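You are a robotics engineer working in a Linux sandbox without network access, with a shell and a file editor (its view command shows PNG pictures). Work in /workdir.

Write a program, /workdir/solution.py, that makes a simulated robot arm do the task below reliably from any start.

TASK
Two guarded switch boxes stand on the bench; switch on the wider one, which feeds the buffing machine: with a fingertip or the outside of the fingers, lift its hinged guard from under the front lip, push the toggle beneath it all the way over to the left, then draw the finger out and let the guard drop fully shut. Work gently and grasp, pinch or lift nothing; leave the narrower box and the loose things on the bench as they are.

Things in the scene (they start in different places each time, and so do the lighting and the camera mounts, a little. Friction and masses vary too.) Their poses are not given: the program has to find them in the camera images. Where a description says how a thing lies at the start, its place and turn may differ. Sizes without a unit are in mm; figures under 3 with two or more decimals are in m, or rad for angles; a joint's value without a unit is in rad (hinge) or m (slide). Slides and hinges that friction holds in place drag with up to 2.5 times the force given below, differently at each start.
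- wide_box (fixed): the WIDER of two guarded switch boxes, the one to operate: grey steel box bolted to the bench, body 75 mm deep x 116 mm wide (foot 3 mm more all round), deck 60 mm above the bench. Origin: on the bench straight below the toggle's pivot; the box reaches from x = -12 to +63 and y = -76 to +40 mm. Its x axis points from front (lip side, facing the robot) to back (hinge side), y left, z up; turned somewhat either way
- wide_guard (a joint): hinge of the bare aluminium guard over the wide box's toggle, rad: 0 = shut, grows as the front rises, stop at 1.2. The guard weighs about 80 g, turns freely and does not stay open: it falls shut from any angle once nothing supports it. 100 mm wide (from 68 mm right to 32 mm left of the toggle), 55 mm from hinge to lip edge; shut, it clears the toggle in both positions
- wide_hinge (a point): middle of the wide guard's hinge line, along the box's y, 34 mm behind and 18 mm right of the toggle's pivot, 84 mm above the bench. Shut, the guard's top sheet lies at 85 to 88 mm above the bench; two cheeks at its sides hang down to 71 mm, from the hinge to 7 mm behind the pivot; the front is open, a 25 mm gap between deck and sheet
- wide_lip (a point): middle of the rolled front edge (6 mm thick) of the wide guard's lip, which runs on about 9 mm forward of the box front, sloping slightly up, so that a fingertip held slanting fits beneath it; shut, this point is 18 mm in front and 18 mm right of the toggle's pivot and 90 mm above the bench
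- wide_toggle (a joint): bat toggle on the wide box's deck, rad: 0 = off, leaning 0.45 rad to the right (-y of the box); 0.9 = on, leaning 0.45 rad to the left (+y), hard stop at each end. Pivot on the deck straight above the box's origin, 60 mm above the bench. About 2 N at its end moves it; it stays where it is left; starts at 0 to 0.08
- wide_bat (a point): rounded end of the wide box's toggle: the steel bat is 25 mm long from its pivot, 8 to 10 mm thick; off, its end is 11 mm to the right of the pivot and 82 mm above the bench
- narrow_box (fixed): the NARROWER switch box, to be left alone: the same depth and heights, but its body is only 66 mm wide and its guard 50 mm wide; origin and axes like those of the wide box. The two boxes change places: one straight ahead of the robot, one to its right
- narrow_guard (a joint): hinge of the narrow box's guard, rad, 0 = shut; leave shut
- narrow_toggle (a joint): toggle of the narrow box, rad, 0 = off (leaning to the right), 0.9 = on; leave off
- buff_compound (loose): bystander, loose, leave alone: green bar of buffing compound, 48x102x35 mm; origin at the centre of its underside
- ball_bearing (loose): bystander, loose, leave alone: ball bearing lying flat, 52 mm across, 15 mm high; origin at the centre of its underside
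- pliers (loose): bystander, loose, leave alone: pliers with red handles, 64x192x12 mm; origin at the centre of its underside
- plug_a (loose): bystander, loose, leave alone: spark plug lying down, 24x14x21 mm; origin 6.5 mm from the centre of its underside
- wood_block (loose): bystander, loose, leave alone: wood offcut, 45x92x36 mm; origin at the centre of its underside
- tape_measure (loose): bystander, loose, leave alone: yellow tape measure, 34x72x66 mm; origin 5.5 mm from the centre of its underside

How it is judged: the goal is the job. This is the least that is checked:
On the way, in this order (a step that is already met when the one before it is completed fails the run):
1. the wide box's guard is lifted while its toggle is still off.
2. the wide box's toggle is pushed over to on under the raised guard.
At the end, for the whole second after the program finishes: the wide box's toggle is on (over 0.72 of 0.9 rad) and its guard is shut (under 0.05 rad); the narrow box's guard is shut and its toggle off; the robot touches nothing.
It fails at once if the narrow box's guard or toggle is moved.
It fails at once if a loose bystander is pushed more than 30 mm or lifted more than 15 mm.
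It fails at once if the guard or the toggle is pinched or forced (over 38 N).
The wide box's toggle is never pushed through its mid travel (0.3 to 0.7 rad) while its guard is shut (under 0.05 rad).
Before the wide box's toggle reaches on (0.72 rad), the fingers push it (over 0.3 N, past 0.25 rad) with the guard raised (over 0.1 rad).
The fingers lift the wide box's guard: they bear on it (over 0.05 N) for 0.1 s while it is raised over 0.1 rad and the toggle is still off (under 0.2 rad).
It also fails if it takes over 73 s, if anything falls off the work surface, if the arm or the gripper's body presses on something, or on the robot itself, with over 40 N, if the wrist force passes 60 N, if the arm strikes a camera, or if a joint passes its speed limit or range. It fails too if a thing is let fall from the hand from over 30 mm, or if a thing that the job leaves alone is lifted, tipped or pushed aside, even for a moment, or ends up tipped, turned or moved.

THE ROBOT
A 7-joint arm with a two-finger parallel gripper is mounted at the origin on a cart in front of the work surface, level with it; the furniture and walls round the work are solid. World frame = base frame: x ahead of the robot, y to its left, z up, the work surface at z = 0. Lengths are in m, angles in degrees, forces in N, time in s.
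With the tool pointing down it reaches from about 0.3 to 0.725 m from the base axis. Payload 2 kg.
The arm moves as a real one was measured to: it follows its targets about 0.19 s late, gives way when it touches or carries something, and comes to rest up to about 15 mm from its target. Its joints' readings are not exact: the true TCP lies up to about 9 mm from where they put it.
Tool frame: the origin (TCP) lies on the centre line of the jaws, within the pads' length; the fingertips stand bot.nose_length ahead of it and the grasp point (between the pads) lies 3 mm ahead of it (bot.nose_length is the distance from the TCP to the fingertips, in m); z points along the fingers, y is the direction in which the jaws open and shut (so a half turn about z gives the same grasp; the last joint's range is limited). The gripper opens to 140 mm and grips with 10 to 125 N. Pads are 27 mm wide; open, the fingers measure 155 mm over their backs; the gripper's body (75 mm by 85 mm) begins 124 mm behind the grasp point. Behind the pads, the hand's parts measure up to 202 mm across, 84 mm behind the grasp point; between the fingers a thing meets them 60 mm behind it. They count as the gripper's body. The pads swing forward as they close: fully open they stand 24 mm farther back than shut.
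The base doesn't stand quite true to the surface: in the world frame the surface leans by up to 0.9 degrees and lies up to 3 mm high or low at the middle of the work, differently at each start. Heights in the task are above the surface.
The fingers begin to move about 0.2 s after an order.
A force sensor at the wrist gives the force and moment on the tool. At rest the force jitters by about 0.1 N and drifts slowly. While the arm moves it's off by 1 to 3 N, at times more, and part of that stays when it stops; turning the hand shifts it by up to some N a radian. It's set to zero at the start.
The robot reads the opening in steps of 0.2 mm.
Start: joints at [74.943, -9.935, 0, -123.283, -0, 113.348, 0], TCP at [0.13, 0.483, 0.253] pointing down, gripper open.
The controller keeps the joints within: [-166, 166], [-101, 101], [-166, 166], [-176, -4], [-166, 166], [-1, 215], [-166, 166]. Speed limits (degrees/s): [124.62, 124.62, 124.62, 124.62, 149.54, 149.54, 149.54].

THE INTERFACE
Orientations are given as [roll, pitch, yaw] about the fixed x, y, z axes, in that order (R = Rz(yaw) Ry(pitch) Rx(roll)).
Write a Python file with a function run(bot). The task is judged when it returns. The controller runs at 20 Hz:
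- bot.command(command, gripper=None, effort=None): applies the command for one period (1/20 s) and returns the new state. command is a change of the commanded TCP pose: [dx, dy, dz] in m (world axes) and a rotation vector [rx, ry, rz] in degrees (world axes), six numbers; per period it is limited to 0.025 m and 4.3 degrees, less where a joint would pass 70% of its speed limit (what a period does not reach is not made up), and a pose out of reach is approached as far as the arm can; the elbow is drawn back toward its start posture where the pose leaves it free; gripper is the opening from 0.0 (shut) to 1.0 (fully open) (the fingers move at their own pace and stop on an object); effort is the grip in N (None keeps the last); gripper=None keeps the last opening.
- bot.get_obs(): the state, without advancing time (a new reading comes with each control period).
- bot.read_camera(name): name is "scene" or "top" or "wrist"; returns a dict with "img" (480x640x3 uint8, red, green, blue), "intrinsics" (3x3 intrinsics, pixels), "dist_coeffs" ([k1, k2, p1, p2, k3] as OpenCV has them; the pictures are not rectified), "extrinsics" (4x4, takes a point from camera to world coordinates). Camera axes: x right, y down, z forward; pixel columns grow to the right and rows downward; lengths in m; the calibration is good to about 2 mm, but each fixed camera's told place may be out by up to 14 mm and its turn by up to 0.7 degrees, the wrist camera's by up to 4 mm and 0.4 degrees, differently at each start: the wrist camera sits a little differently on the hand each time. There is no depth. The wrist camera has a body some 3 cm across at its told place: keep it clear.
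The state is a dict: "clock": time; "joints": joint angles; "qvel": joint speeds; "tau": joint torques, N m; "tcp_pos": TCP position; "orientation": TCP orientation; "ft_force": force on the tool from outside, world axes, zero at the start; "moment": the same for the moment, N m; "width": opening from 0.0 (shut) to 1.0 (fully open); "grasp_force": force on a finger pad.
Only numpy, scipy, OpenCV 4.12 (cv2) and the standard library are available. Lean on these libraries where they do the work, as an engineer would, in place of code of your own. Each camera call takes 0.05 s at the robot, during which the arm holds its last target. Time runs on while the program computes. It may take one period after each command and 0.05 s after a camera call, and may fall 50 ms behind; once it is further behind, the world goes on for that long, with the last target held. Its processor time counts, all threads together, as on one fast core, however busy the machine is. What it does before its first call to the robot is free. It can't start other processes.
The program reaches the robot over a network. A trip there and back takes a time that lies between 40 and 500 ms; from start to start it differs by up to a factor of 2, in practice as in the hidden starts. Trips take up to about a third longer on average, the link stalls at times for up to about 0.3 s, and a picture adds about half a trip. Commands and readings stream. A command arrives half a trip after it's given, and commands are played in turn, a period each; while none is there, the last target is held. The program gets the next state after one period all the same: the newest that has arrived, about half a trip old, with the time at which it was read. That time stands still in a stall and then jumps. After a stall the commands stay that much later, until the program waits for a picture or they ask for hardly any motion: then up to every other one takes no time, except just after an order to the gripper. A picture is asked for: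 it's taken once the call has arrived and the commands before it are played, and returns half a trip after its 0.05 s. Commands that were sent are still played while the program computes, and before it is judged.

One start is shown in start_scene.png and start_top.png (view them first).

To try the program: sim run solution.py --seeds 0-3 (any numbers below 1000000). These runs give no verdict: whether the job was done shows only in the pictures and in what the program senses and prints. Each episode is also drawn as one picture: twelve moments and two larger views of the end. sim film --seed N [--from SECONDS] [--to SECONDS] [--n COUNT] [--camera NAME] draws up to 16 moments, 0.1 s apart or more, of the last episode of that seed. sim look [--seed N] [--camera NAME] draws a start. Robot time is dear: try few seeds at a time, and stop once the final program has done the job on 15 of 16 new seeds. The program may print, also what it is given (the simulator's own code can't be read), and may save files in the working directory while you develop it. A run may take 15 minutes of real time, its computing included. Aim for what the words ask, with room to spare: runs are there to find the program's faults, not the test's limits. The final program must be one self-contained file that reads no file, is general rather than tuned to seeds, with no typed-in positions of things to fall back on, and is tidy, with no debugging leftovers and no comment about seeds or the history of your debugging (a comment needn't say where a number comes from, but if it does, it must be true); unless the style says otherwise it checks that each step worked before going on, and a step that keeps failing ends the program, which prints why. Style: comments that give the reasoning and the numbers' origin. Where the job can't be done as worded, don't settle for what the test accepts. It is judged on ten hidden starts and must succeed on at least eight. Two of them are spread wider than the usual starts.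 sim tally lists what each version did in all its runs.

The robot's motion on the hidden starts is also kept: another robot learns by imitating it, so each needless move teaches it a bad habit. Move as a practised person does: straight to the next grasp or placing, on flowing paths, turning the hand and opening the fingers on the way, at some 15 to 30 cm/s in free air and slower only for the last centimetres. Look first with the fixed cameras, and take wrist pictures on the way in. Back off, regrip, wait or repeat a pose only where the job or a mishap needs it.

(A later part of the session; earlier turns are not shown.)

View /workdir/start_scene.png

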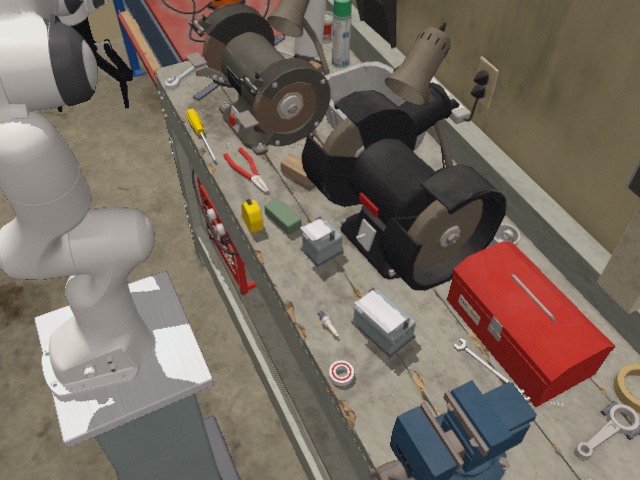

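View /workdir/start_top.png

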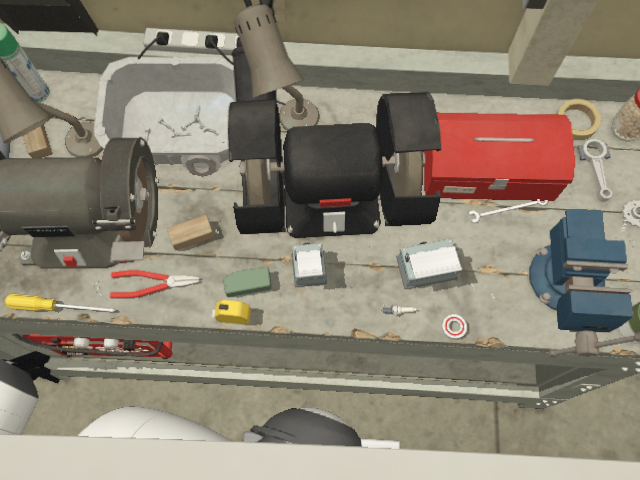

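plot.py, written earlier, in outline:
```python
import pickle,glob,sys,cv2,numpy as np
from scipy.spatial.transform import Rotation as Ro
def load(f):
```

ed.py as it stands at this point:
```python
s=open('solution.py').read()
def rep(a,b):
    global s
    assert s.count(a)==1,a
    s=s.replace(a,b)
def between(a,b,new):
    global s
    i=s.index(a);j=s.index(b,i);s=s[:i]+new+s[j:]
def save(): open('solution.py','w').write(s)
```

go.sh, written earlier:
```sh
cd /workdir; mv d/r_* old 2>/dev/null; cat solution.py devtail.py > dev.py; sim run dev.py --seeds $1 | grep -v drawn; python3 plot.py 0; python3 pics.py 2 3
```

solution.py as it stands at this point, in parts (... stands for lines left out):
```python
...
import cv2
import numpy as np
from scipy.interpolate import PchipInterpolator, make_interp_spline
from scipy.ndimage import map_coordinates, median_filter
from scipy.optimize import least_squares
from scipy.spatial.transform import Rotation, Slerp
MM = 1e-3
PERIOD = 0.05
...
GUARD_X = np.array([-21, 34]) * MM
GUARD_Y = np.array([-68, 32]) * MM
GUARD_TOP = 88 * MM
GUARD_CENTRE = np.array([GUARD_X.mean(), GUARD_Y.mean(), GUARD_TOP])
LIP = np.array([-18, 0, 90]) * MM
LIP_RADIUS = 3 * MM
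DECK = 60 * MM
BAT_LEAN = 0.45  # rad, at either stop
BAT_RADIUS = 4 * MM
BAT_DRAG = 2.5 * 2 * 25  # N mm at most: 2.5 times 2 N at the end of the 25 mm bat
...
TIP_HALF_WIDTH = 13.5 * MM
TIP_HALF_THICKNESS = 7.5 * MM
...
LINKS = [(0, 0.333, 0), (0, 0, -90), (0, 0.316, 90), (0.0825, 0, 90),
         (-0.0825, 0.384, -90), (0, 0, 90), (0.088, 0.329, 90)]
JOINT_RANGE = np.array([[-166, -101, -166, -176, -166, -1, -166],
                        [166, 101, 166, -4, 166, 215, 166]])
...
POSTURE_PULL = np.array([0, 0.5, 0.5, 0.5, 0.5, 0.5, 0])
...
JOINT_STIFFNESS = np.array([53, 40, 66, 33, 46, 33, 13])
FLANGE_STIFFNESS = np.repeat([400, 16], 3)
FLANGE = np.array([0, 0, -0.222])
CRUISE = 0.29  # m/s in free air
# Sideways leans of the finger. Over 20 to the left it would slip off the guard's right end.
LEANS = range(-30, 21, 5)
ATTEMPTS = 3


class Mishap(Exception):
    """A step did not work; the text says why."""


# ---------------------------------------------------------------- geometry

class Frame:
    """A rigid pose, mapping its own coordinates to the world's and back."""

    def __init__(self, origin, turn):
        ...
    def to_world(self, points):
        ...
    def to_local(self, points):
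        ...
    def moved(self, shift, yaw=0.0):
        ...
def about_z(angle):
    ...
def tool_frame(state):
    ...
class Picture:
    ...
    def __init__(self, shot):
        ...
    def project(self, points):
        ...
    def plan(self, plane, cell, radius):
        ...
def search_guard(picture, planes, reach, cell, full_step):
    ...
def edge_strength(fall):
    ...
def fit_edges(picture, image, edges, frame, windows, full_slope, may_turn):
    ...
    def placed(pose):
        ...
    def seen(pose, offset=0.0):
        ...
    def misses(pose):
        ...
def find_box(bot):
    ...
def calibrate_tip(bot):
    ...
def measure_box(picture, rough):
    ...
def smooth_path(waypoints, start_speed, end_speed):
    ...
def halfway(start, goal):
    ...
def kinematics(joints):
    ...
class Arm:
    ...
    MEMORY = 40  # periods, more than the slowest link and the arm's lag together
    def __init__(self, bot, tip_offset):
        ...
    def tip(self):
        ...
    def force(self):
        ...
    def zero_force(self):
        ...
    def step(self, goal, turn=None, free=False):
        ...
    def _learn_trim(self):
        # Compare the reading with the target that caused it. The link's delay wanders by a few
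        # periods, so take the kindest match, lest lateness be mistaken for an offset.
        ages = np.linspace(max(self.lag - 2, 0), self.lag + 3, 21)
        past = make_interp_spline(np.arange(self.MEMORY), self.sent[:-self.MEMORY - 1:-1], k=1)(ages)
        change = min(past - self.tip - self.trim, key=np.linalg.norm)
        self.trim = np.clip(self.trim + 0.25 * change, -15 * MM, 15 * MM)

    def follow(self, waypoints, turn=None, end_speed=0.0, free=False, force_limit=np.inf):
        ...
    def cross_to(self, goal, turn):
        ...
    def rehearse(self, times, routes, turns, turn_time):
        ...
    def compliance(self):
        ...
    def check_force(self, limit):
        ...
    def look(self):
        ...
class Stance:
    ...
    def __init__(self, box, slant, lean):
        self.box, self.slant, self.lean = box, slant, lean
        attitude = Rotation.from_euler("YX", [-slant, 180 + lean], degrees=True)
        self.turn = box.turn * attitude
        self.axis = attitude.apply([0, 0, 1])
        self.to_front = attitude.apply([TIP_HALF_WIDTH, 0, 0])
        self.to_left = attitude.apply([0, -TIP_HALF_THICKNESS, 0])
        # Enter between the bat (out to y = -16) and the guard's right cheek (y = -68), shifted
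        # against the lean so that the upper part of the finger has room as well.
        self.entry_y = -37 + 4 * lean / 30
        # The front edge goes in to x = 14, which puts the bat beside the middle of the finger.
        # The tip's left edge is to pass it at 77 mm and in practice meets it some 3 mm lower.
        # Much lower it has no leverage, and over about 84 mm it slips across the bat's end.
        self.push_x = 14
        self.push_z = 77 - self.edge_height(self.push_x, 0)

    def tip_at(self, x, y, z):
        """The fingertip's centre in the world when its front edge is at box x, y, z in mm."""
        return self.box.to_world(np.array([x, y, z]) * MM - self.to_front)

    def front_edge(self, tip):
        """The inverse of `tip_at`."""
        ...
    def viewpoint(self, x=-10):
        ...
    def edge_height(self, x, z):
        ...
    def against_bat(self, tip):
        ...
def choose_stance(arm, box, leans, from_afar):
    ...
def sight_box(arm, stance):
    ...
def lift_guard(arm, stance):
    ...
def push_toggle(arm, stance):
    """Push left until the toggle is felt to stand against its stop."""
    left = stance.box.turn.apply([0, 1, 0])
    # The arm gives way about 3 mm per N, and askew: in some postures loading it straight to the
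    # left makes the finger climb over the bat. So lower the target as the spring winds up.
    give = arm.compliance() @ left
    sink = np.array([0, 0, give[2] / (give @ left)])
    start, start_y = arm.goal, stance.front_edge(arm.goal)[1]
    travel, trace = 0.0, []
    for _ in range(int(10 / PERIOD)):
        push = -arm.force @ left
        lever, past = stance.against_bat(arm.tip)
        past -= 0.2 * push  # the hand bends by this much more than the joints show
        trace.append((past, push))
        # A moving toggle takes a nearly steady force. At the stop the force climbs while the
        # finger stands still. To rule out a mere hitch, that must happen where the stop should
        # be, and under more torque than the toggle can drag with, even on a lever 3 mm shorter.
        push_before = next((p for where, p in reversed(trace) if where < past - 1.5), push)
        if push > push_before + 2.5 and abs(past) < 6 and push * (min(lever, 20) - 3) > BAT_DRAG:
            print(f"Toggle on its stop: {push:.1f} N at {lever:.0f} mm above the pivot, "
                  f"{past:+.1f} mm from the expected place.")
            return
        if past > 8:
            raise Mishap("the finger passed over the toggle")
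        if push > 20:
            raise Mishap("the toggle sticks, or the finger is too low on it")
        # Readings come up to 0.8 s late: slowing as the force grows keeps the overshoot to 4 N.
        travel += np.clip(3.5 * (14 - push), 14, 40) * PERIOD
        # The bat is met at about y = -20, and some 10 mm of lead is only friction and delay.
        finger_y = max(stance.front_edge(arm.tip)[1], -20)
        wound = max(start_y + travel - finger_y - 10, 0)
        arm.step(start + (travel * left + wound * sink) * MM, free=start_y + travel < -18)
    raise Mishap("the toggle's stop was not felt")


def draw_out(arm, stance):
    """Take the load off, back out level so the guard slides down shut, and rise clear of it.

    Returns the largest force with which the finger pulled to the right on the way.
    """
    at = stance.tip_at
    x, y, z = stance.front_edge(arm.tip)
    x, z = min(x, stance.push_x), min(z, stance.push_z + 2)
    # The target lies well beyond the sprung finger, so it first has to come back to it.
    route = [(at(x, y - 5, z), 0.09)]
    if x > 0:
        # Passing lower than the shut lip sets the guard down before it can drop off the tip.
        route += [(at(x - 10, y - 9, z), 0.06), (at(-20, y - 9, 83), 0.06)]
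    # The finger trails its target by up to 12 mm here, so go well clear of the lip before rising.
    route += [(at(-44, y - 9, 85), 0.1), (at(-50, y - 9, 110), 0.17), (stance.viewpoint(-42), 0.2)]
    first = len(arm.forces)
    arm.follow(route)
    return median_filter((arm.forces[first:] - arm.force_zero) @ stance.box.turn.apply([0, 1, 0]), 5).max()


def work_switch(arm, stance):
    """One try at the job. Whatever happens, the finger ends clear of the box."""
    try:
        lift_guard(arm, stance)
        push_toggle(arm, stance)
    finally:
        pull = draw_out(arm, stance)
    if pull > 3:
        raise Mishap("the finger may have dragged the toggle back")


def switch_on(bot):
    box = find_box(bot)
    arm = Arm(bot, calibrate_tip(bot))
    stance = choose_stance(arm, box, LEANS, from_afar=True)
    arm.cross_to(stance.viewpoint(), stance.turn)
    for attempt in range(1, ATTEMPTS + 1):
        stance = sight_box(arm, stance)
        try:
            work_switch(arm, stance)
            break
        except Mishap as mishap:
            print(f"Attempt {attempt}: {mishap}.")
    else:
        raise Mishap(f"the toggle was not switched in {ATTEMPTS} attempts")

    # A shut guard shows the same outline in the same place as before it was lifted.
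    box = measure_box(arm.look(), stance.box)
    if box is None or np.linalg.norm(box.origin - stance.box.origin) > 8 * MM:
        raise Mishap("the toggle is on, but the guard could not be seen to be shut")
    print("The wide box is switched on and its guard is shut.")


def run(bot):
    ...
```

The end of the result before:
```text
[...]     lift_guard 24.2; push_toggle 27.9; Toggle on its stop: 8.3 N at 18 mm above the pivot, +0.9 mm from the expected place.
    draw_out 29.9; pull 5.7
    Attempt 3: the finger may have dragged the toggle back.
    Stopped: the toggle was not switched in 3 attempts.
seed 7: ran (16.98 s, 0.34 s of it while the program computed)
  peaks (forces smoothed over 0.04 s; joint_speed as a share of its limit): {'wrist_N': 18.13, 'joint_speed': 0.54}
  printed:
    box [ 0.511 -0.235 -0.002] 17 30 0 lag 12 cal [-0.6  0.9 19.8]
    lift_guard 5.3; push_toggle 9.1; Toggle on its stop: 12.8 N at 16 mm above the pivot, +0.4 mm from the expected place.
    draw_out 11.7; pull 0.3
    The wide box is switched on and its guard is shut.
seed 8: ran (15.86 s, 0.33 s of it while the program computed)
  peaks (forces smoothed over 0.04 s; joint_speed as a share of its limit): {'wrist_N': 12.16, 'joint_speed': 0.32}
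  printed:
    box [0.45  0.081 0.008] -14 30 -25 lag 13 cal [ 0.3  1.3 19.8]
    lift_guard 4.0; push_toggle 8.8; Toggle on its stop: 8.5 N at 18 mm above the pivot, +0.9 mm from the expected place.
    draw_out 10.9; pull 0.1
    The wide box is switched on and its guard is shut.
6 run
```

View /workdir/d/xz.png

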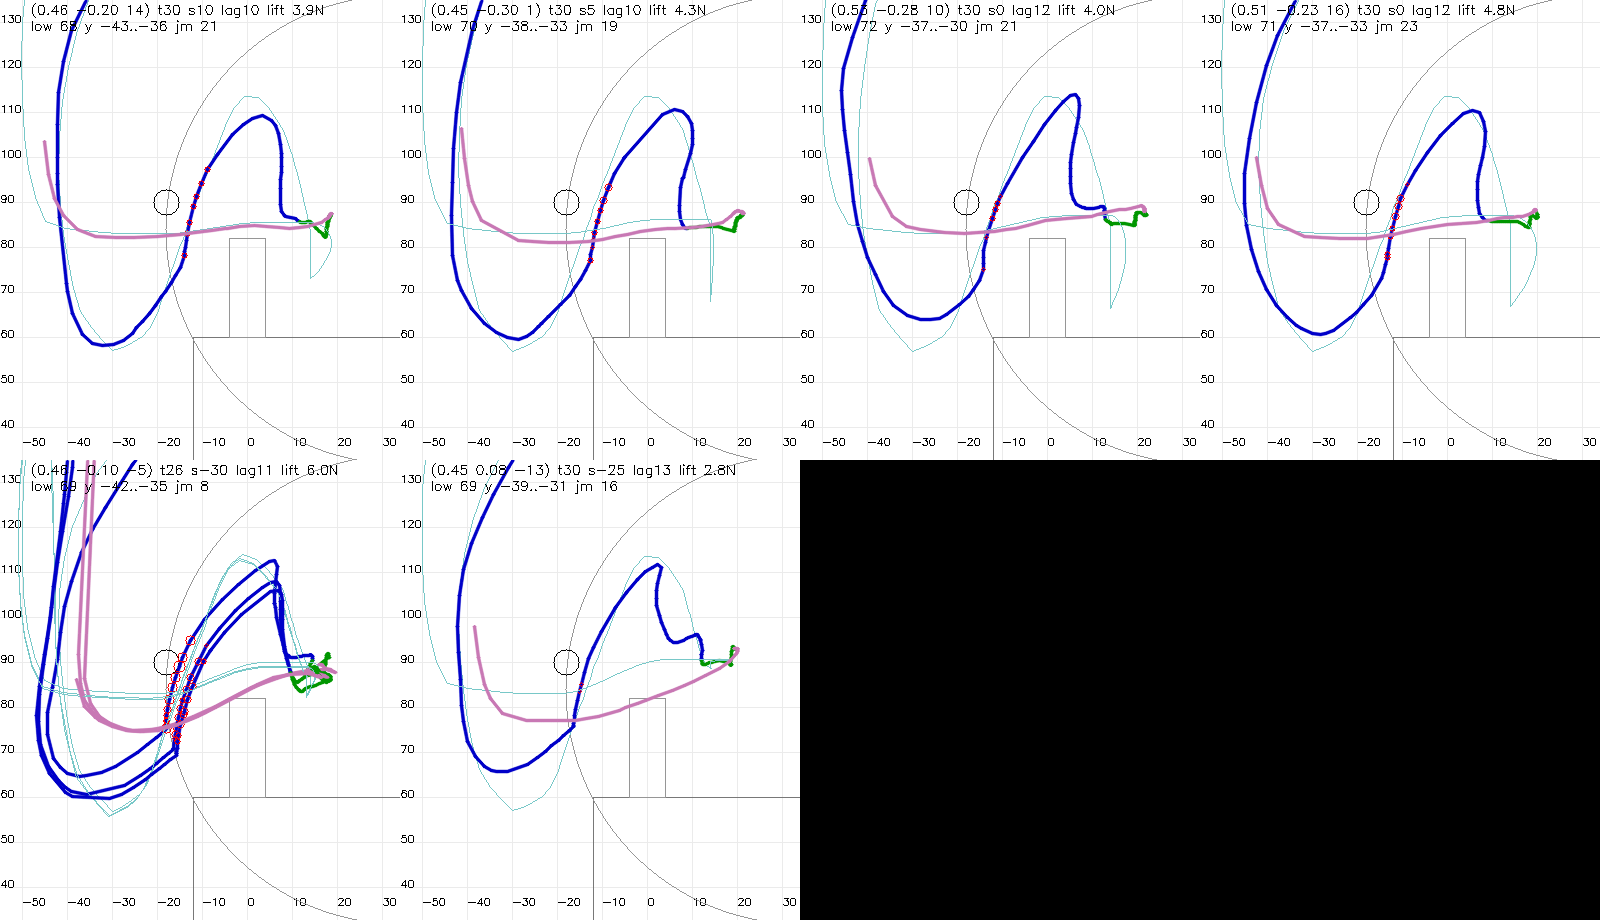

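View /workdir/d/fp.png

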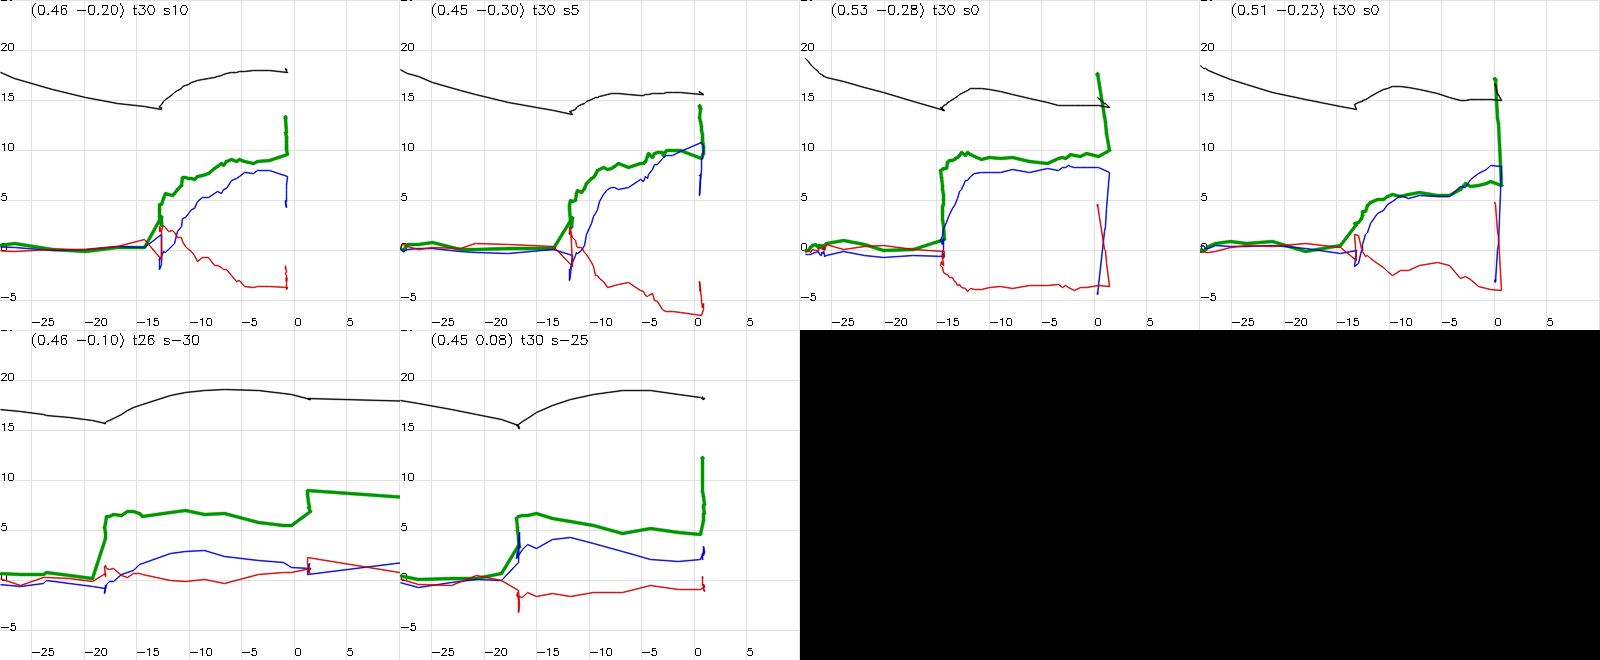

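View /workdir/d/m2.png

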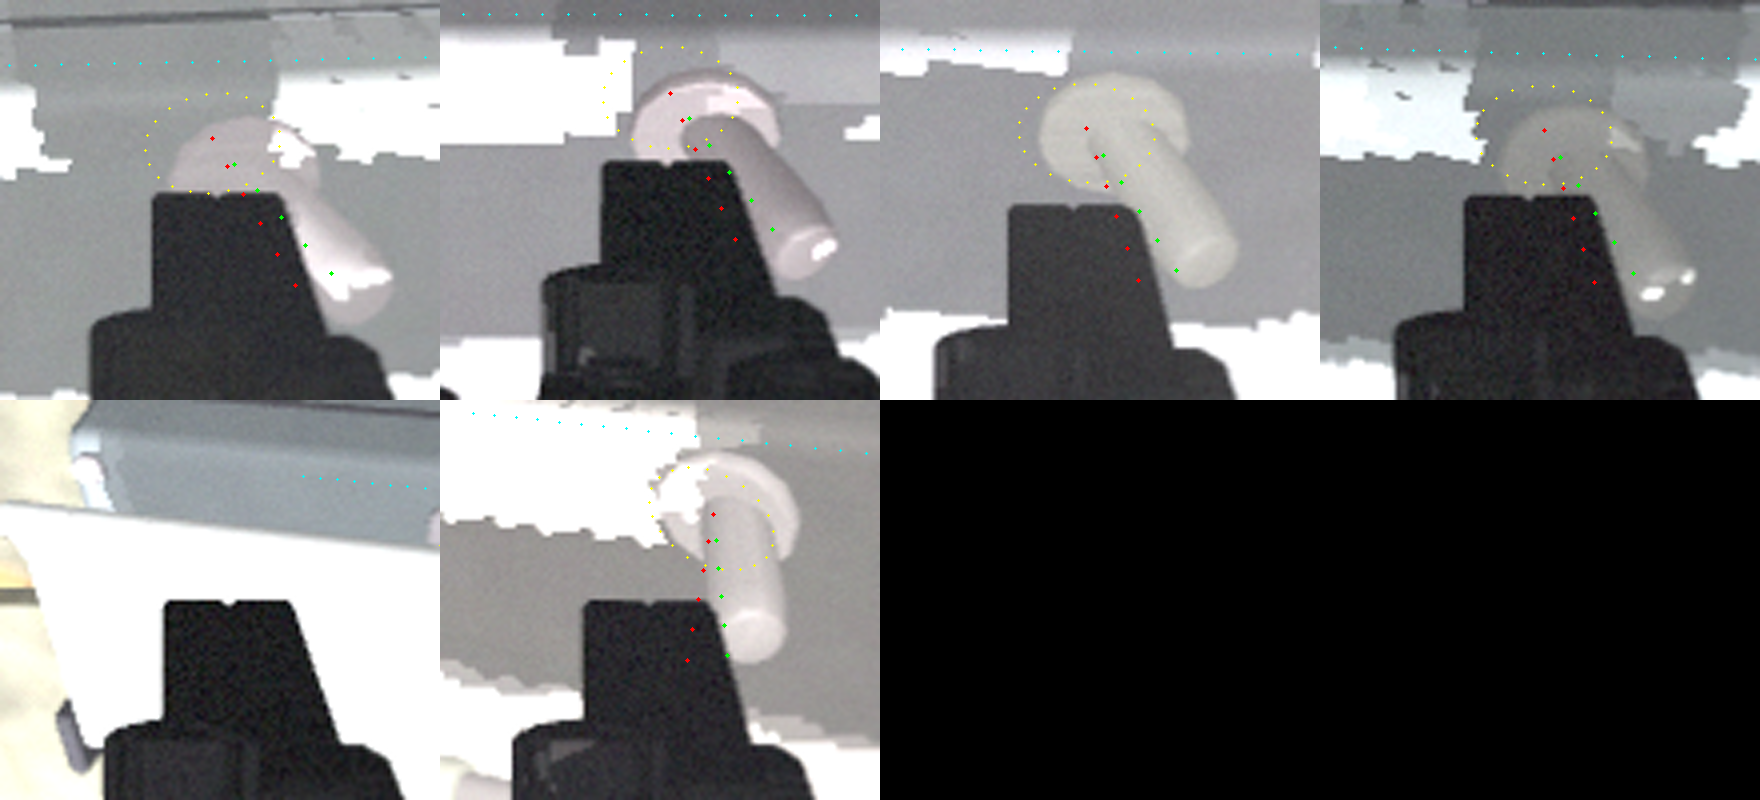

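```bash
cd /workdir; python3 - <<'E'
from plot import *
from solution import *
for f in sorted(glob.glob('d/r_*')):
    d=load(f)
    if d['t']==26:
        i=np.argmax(d['tag']=='draw')
        for k in range(i-10,i+45,3): print(k-i,d['tip'][k],d['goal'][k],d['f'][k]-d['f'][i-60])
E
mkdir -p keep; cp d/r_* keep/
cat solution.py devtail.py > touch.py; cat >> touch.py <<'E'
PEEK=False
def push_toggle(arm,st):
    arm.follow([(st.tip_at(20,st.entry_y,st.push_z-3),.03)]);arm.zero_force()
    for i in range(120):
        arm.step(arm.goal-[0,0,.6*MM])
        if arm.force[2]>3.5: break
    T=tool_frame(arm.state);c=st.box.to_local(T.to_world(arm.tip_offset+np.array([[x,y,0] for x in(-13.5,13.5) for y in(-7.5,7.5)])*MM))/MM
    print('TOUCH',c[c[:,2].argmin()].round(1),arm.force.round(1));raise SystemExit
def work_switch(arm,st):
    lift_guard(arm,st)
    try: push_toggle(arm,st)
    except SystemExit: raise KeyError
_r2=run
def run(bot):
    try: _r2(bot)
    except KeyError: pass
E
mv d/r_* old; sim run touch.py --seeds 0,2,6,8,3,5 | grep -v drawn; mkdir -p tch; mv d/r_* tch
```

```text
-10 [ 5.7 -7.  86. ] [ 1.9 26.3 78.8] [-0.6 -6.1  3. ]
-7 [ 5.9 -1.2 85.6] [ 1.9 30.2 79.2] [ 0.6 -4.9  1.9]
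-4 [ 6.   0.7 85.2] [ 1.9 34.7 79.2] [ 0.5 -6.7  2.2]
-1 [ 6.   0.9 85.3] [ 1.9 38.3 78.8] [ 2.  -8.4  1.2]
2 [ 3.9 17.9 83.7] [ 2.1 36.6 79. ] [-0.9 -7.3  3.7]
5 [ 3.9 17.9 83.7] [ 3.1 24.4 80.8] [-1.2 -7.1  3.7]
8 [ 3.9 17.9 83.7] [ 3.6 11.4 82.6] [-1.  -7.1  3.5]
11 [ 3.9 17.8 83.7] [ 2.6 -1.7 84. ] [-1.6 -6.3  3.6]
14 [ 4.  17.  83.6] [-6.2 -7.8 84.1] [-4.3  0.4  5.9]
17 [ 4.6 16.  83.3] [-14.8  -8.4  82.7] [-2.4  1.2  2.1]
20 [ 7.1 11.  82.1] [-23.   -8.3  79.3] [-4.6  4.9  3.6]
23 [ 6.8 11.1 82. ] [-31.4  -8.1  77.1] [-3.2  5.4  4.7]
26 [ 4.3  9.1 82.4] [-41.1  -8.1  77.3] [1.9 4.  2.3]
29 [-0.9  6.1 81.8] [-53.   -8.1  78.4] [2.1 2.3 2.6]
32 [-11.2   2.2  78.4] [-60.9  -8.2  91.9] [0.  0.7 1.1]
35 [-24.2  -2.1  72.2] [-62.1  -7.  115.7] [ 0.3  0.7 -0.6]
38 [-37.9  -5.   69.3] [-60.3  -0.2 141.3] [0.4 0.2 0.2]
41 [-45.2  -6.3  72.3] [-56.2   7.3 158.6] [-0.3 -0.4 -0.8]
44 [-44.7  14.2 160.2] [-54.1  10.1 164.1] [0.2 0.3 0.3]
seed 0: ran (12.28 s, 0.25 s of it while the program computed)
  peaks (forces smoothed over 0.04 s; joint_speed as a share of its limit): {'wrist_N': 12.33, 'joint_speed': 0.3}
  printed:
    box [0.47  0.066 0.013] -2 30 -30 lag 11 cal [ 1.3 -0.9 20. ]
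    lift_guard 4.0; push_toggle 8.5; TOUCH [ -1.5 -33.6  58.7] [-3.3  0.2  3.9]
seed 2: ran (11.48 s, 0.17 s of it while the program computed)
  peaks (forces smoothed over 0.04 s; joint_speed as a share of its limit): {'wrist_N': 10.88, 'joint_speed': 0.26}
  printed:
    box [ 0.473 -0.013  0.007] -3 30 -30 lag 10 cal [ 2.1 -0.6 21.4]
    lift_guard 3.9; push_toggle 7.9; TOUCH [ -2.  -34.5  61. ] [-3.8  0.2  4.9]
seed 6: ran (12.61 s, 0.21 s of it while the program computed)
  peaks (forces smoothed over 0.04 s; joint_speed as a share of its limit): {'wrist_N': 8.61, 'joint_speed': 0.27}
  printed:
    box [ 0.463 -0.102  0.013] -6 26 -30 lag 11 cal [-0.5 -1.1 18. ]
    lift_guard 4.4; push_toggle 9.0; TOUCH [ -3.3 -34.3  60. ] [-3.7  0.1  5.1]
seed 8: ran (12.77 s, 0.22 s of it while the program computed)
  peaks (forces smoothed over 0.04 s; joint_speed as a share of its limit): {'wrist_N': 13.88, 'joint_speed': 0.32}
  printed:
    box [0.45  0.081 0.008] -14 30 -25 lag 13 cal [ 0.2  1.3 19.9]
    lift_guard 4.0; push_toggle 8.7; TOUCH [ -2.4 -33.   56.7] [-2.6  1.2  3.8]
seed 3: ran (11.75 s, 0.33 s of it while the program computed)
  peaks (forces smoothed over 0.04 s; joint_speed as a share of its limit): {'wrist_N': 26.53, 'joint_speed': 0.54}
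  printed:
    box [ 0.463 -0.201 -0.006] 15 30 10 lag 10 cal [-0.9  0.1 19.2]
    lift_guard 5.0; push_toggle 8.9; TOUCH [ -3.9 -40.3  63.6] [-2.1  0.7  4.4]
seed 5: ran (12.35 s, 0.23 s of it while the program computed)
  peaks (forces smoothed over 0.04 s; joint_speed as a share of its limit): {'wrist_N': 25.33, 'joint_speed': 0.42}
  printed:
    box [ 0.452 -0.303 -0.009] 2 30 5 lag 10 cal [-3.7 -0.8 22.1]
    lift_guard 5.3; push_toggle 9.2; TOUCH [ -4.4 -42.2  62.3] [-2.7  1.5  5. ]
6 run
```

```bash
cd /workdir; cat > t15.py <<'E'
from plot import *
import solution as S
from solution import *
T=[]
for f in sorted(glob.glob('tch/r_*')):
    d=load(f);box=Frame(d['O'],about_z(d['yaw']));c=Picture(d['pics'][2][1]);k=5
    err=d['low'][-3:].mean()-60;print(d['O'].round(3),d['s'],'true-est z',err.round(1),'eye',box.to_local(c.eye)/MM)
    row=[]
    for y in(-68,32):
        uv=c.project(box.to_world(np.array([[5,y,88.]])*MM))[0].astype(int);u0,v0=uv[0]-30,uv[1]-50
        im=cv2.resize(c.rgb[v0:v0+100,u0:u0+60,::-1].astype('u1'),None,fx=k,fy=k,interpolation=cv2.INTER_CUBIC)
        for p in c.project(box.to_world(np.array([(x,y,88) for x in range(-8,35,3)]+[(34,y+a*np.sign(-18-y),88) for a in range(0,12,2)]+[(-20.3,y+a*np.sign(-18-y),88) for a in range(0,12,2)],float)*MM)): cv2.circle(im,tuple(((p-[u0,v0]+.5)*k).astype(int)),1,(0,0,255),-1)
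        row.append(im)
    im=np.hstack(row);cv2.putText(im,'s%d err %.1f'%(d['s'],err),(5,15),0,.6,(0,255,255),2);T.append(im)
cv2.imwrite('d/m2.png',np.vstack([np.hstack(T[:3]),np.hstack(T[3:])]))
E
python3 t15.py
```

View /workdir/d/m2.png

```text
[ 0.5 -0.1  0. ] -30 true-est z 0.4 eye [-170.3  123.9  293.7]
[0.5 0.1 0. ] -30 true-est z -0.8 eye [-174.8  122.   297.5]
[ 0.5 -0.   0. ] -30 true-est z 1.6 eye [-173.4  130.6  303.5]
[0.5 0.1 0. ] -25 true-est z -2.9 eye [-184.3   74.   311. ]
[ 0.5 -0.2 -0. ] 10 true-est z 4.0 eye [-187.3  -79.5  325. ]
[ 0.5 -0.3 -0. ] 5 true-est z 2.7 eye [-191.6  -71.3  330.4]
```

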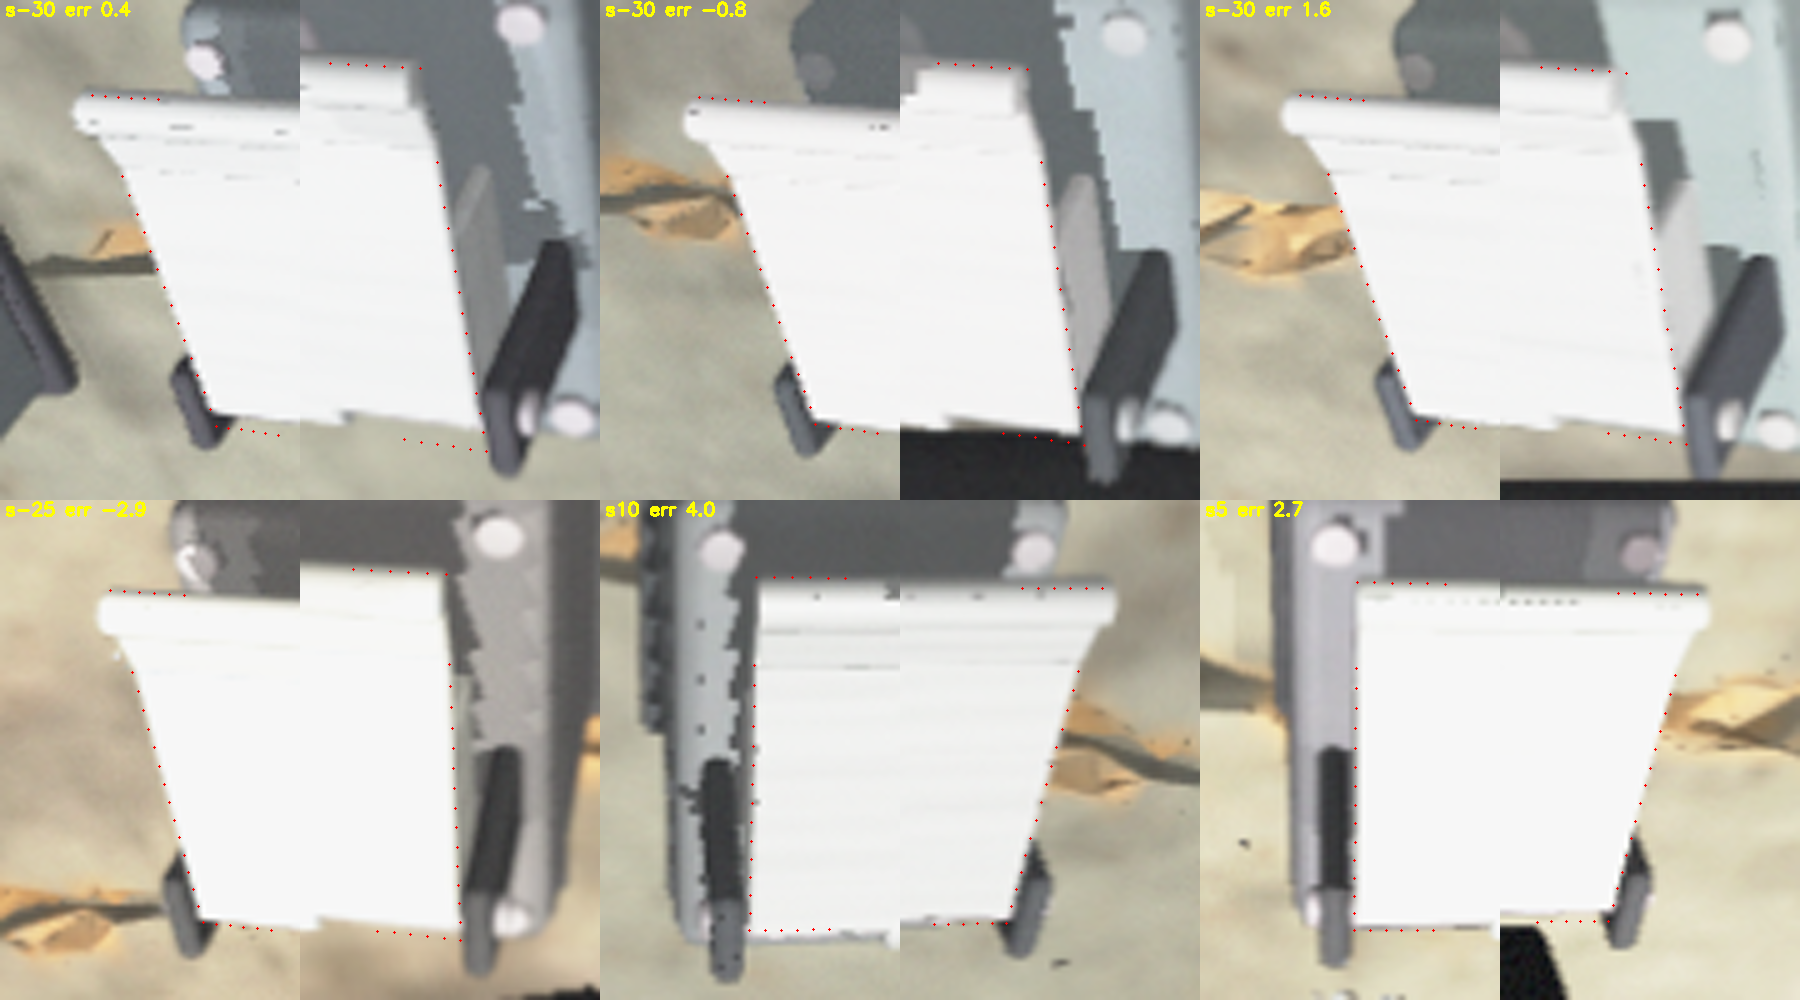

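```bash
cd /workdir; python3 - <<'E'
from ed import *
rep('''    """A step did not work; the text says why."""
''','''    """A step did not work: why, and how many mm higher the next push should be."""

    def __init__(self, reason, push_higher=0):
        super().__init__(reason)
        self.push_higher = push_higher
''')
between('''        # The tip's left edge is to pass it at 77''','''    def tip_at''','''        # The tip's left edge should meet it 10 to 19 mm above the pivot: lower it has no
        # leverage, higher it slips over the bat's end. Aiming at z = 78 upright and at 73.5 when
        # leaning fully right was measured to give about 13 mm.
        self.push_x = 14
        self.push_z = 78 + 0.15 * min(lean, 0) - self.edge_height(self.push_x, 0)

''')
rep('"the finger passed over the toggle")','"the finger passed over the toggle", push_higher=-4)')
rep('''        if push > 20:
            raise Mishap("the toggle sticks, or the finger is too low on it")''','''        if push > 20:
            raise Mishap("the toggle sticks, or the finger is too low on it", push_higher=4)''')
rep('dragged the toggle back")','dragged the toggle back", push_higher=-4)')
rep('''        # The bat is met at about y = -20, and some 10 mm of lead is only friction and delay.
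''','''        # The bat is met at about y = -20. The first 20 mm of lead are let be: half is friction
        # and delay, and the bat's rolling end needs the finger to rise a little anyway.
''')
rep('finger_y - 10, 0)','finger_y - 20, 0)')
between('''    # The target lies well beyond''','''    first = len''','''    # The target lies well beyond the sprung finger, so it first has to come back to it. Going
    # more than 3 mm farther could pull the toggle back if the finger had slipped over it.
    y -= 3
    route = [(at(x, y, z), 0.09)]
    if x > 0:
        # Passing lower than the shut lip sets the guard down before it can drop off the tip.
        route += [(at(x - 10, y, z), 0.06), (at(-20, y, 83), 0.06)]
    # The finger trails its target by up to 12 mm here, so go well clear of the lip before rising.
    route += [(at(-44, y, 85), 0.1), (at(-50, y, 110), 0.17), (stance.viewpoint(-42), 0.2)]
''')
rep('''    for attempt in range(1, ATTEMPTS + 1):
        stance = sight_box(arm, stance)
''','''    push_higher = 0
    for attempt in range(1, ATTEMPTS + 1):
        stance = sight_box(arm, stance)
        stance.push_z += push_higher
''')
rep('''            print(f"Attempt {attempt}: {mishap}.")
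''','''            print(f"Attempt {attempt}: {mishap}.")
            push_higher += mishap.push_higher
''')
rep('the toggle was not switched in {ATTEMPTS} attempts','{ATTEMPTS} attempts did not leave the toggle surely on')
rep('''        # Compare the reading with the target that caused it. The link's delay wanders by a few
        # periods, so take the kindest match, lest lateness be mistaken for an offset.
        ages = np.linspace(max(self.lag - 2, 0), self.lag + 3, 21)''','''        # Compare the reading with the target that caused it. The link's delay wanders, and a
        # stall adds up to 6 periods, so take the best match, lest lateness pass for an offset.
        ages = np.linspace(max(self.lag - 2, 0), self.lag + 6, 33)''')
save()
E
sh go.sh 6,9-15
```

View /workdir/d/xz.png

View /workdir/d/fp.png

View /workdir/d/m2.png

```text
seed 6: ran (16.7 s, 0.31 s of it while the program computed)
  peaks (forces smoothed over 0.04 s; joint_speed as a share of its limit): {'wrist_N': 14.49, 'joint_speed': 0.27}
  printed:
    box [ 0.463 -0.102  0.013] -6 26 -30 lag 11 cal [-0.5 -1.1 18. ]
    lift_guard 4.5; push_toggle 9.3; Toggle on its stop: 10.9 N at 15 mm above the pivot, +0.3 mm from the expected place.
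    draw_out 11.7; pull 0.1
    The wide box is switched on and its guard is shut.
seed 9: ran (16.89 s, 0.46 s of it while the program computed)
  peaks (forces smoothed over 0.04 s; joint_speed as a share of its limit): {'wrist_N': 14.96, 'joint_speed': 0.37}
  printed:
    box [ 0.542 -0.215 -0.   ] 23 26 -5 lag 8 cal [-1.1 -1.6 19.8]
    lift_guard 4.6; push_toggle 9.4; Toggle on its stop: 12.7 N at 17 mm above the pivot, -0.3 mm from the expected place.
    draw_out 12.3; pull 0.6
    The wide box is switched on and its guard is shut.
seed 10: ran (16.51 s, 0.5 s of it while the program computed)
  peaks (forces smoothed over 0.04 s; joint_speed as a share of its limit): {'wrist_N': 15.1, 'joint_speed': 0.25}
  printed:
    box [ 0.462 -0.086  0.011] -18 30 -30 lag 10 cal [ 1.2  2.7 23. ]
    lift_guard 4.1; push_toggle 9.1; Toggle on its stop: 11.4 N at 14 mm above the pivot, -0.2 mm from the expected place.
    draw_out 11.6; pull 0.3
    The wide box is switched on and its guard is shut.
seed 11: ran (25.02 s, 0.63 s of it while the program computed)
  peaks (forces smoothed over 0.04 s; joint_speed as a share of its limit): {'wrist_N': 18.33, 'joint_speed': 0.29}
  printed:
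    box [0.465 0.067 0.008] 5 30 -30 lag 8 cal [ 2.2 -1.4 22.1]
    lift_guard 3.5; push_toggle 8.1; draw_out 10.4; pull 0.1
    Attempt 1: the finger passed over the toggle.
    lift_guard 13.3; push_toggle 17.3; Toggle on its stop: 15.9 N at 11 mm above the pivot, -1.5 mm from the expected place.
    draw_out 20.3; pull 0.4
    The wide box is switched on and its guard is shut.
seed 12: ran (18.63 s, 0.39 s of it while the program computed)
  peaks (forces smoothed over 0.04 s; joint_speed as a share of its limit): {'wrist_N': 33.43, 'joint_speed': 0.41}
  printed:
    box [ 0.485 -0.175  0.   ] 1 30 20 lag 12 cal [-1.9  0.7 18.3]
    lift_guard 4.9; push_toggle 8.7; Toggle on its stop: 17.6 N at 16 mm above the pivot, -1.9 mm from the expected place.
    draw_out 13.3; pull 0.3
    The wide box is switched on and its guard is shut.
seed 13: ran (17.23 s, 0.33 s of it while the program computed)
  peaks (forces smoothed over 0.04 s; joint_speed as a share of its limit): {'wrist_N': 16.51, 'joint_speed': 0.4}
  printed:
    box [ 0.439 -0.216 -0.002] 6 30 20 lag 11 cal [-0.9 -2.1 18.9]
    lift_guard 5.2; push_toggle 9.2; Toggle on its stop: 11.8 N at 18 mm above the pivot, -1.8 mm from the expected place.
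    draw_out 11.9; pull 0.1
    The wide box is switched on and its guard is shut.
seed 14: ran (15.72 s, 0.38 s of it while the program computed)
  peaks (forces smoothed over 0.04 s; joint_speed as a share of its limit): {'wrist_N': 14.56, 'joint_speed': 0.45}
  printed:
    box [ 0.568 -0.264  0.003] 11 30 0 lag 8 cal [ 0.8 -0.7 20.4]
    lift_guard 4.7; push_toggle 8.4; Toggle on its stop: 12.2 N at 14 mm above the pivot, +0.1 mm from the expected place.
    draw_out 11.2; pull 1.0
    The wide box is switched on and its guard is shut.
seed 15: ran (16.6 s, 0.38 s of it while the program computed)
  peaks (forces smoothed over 0.04 s; joint_speed as a share of its limit): {'wrist_N': 14.71, 'joint_speed': 0.34}
  printed:
    box [0.475 0.097 0.01 ] -6 30 -30 lag 12 cal [-1.1  3.9 18.3]
    lift_guard 4.1; push_toggle 9.2; Toggle on its stop: 11.1 N at 14 mm above the pivot, -0.1 mm from the expected place.
    draw_out 11.6; pull 0.2
    The wide box is switched on and its guard is shut.
8 run
```

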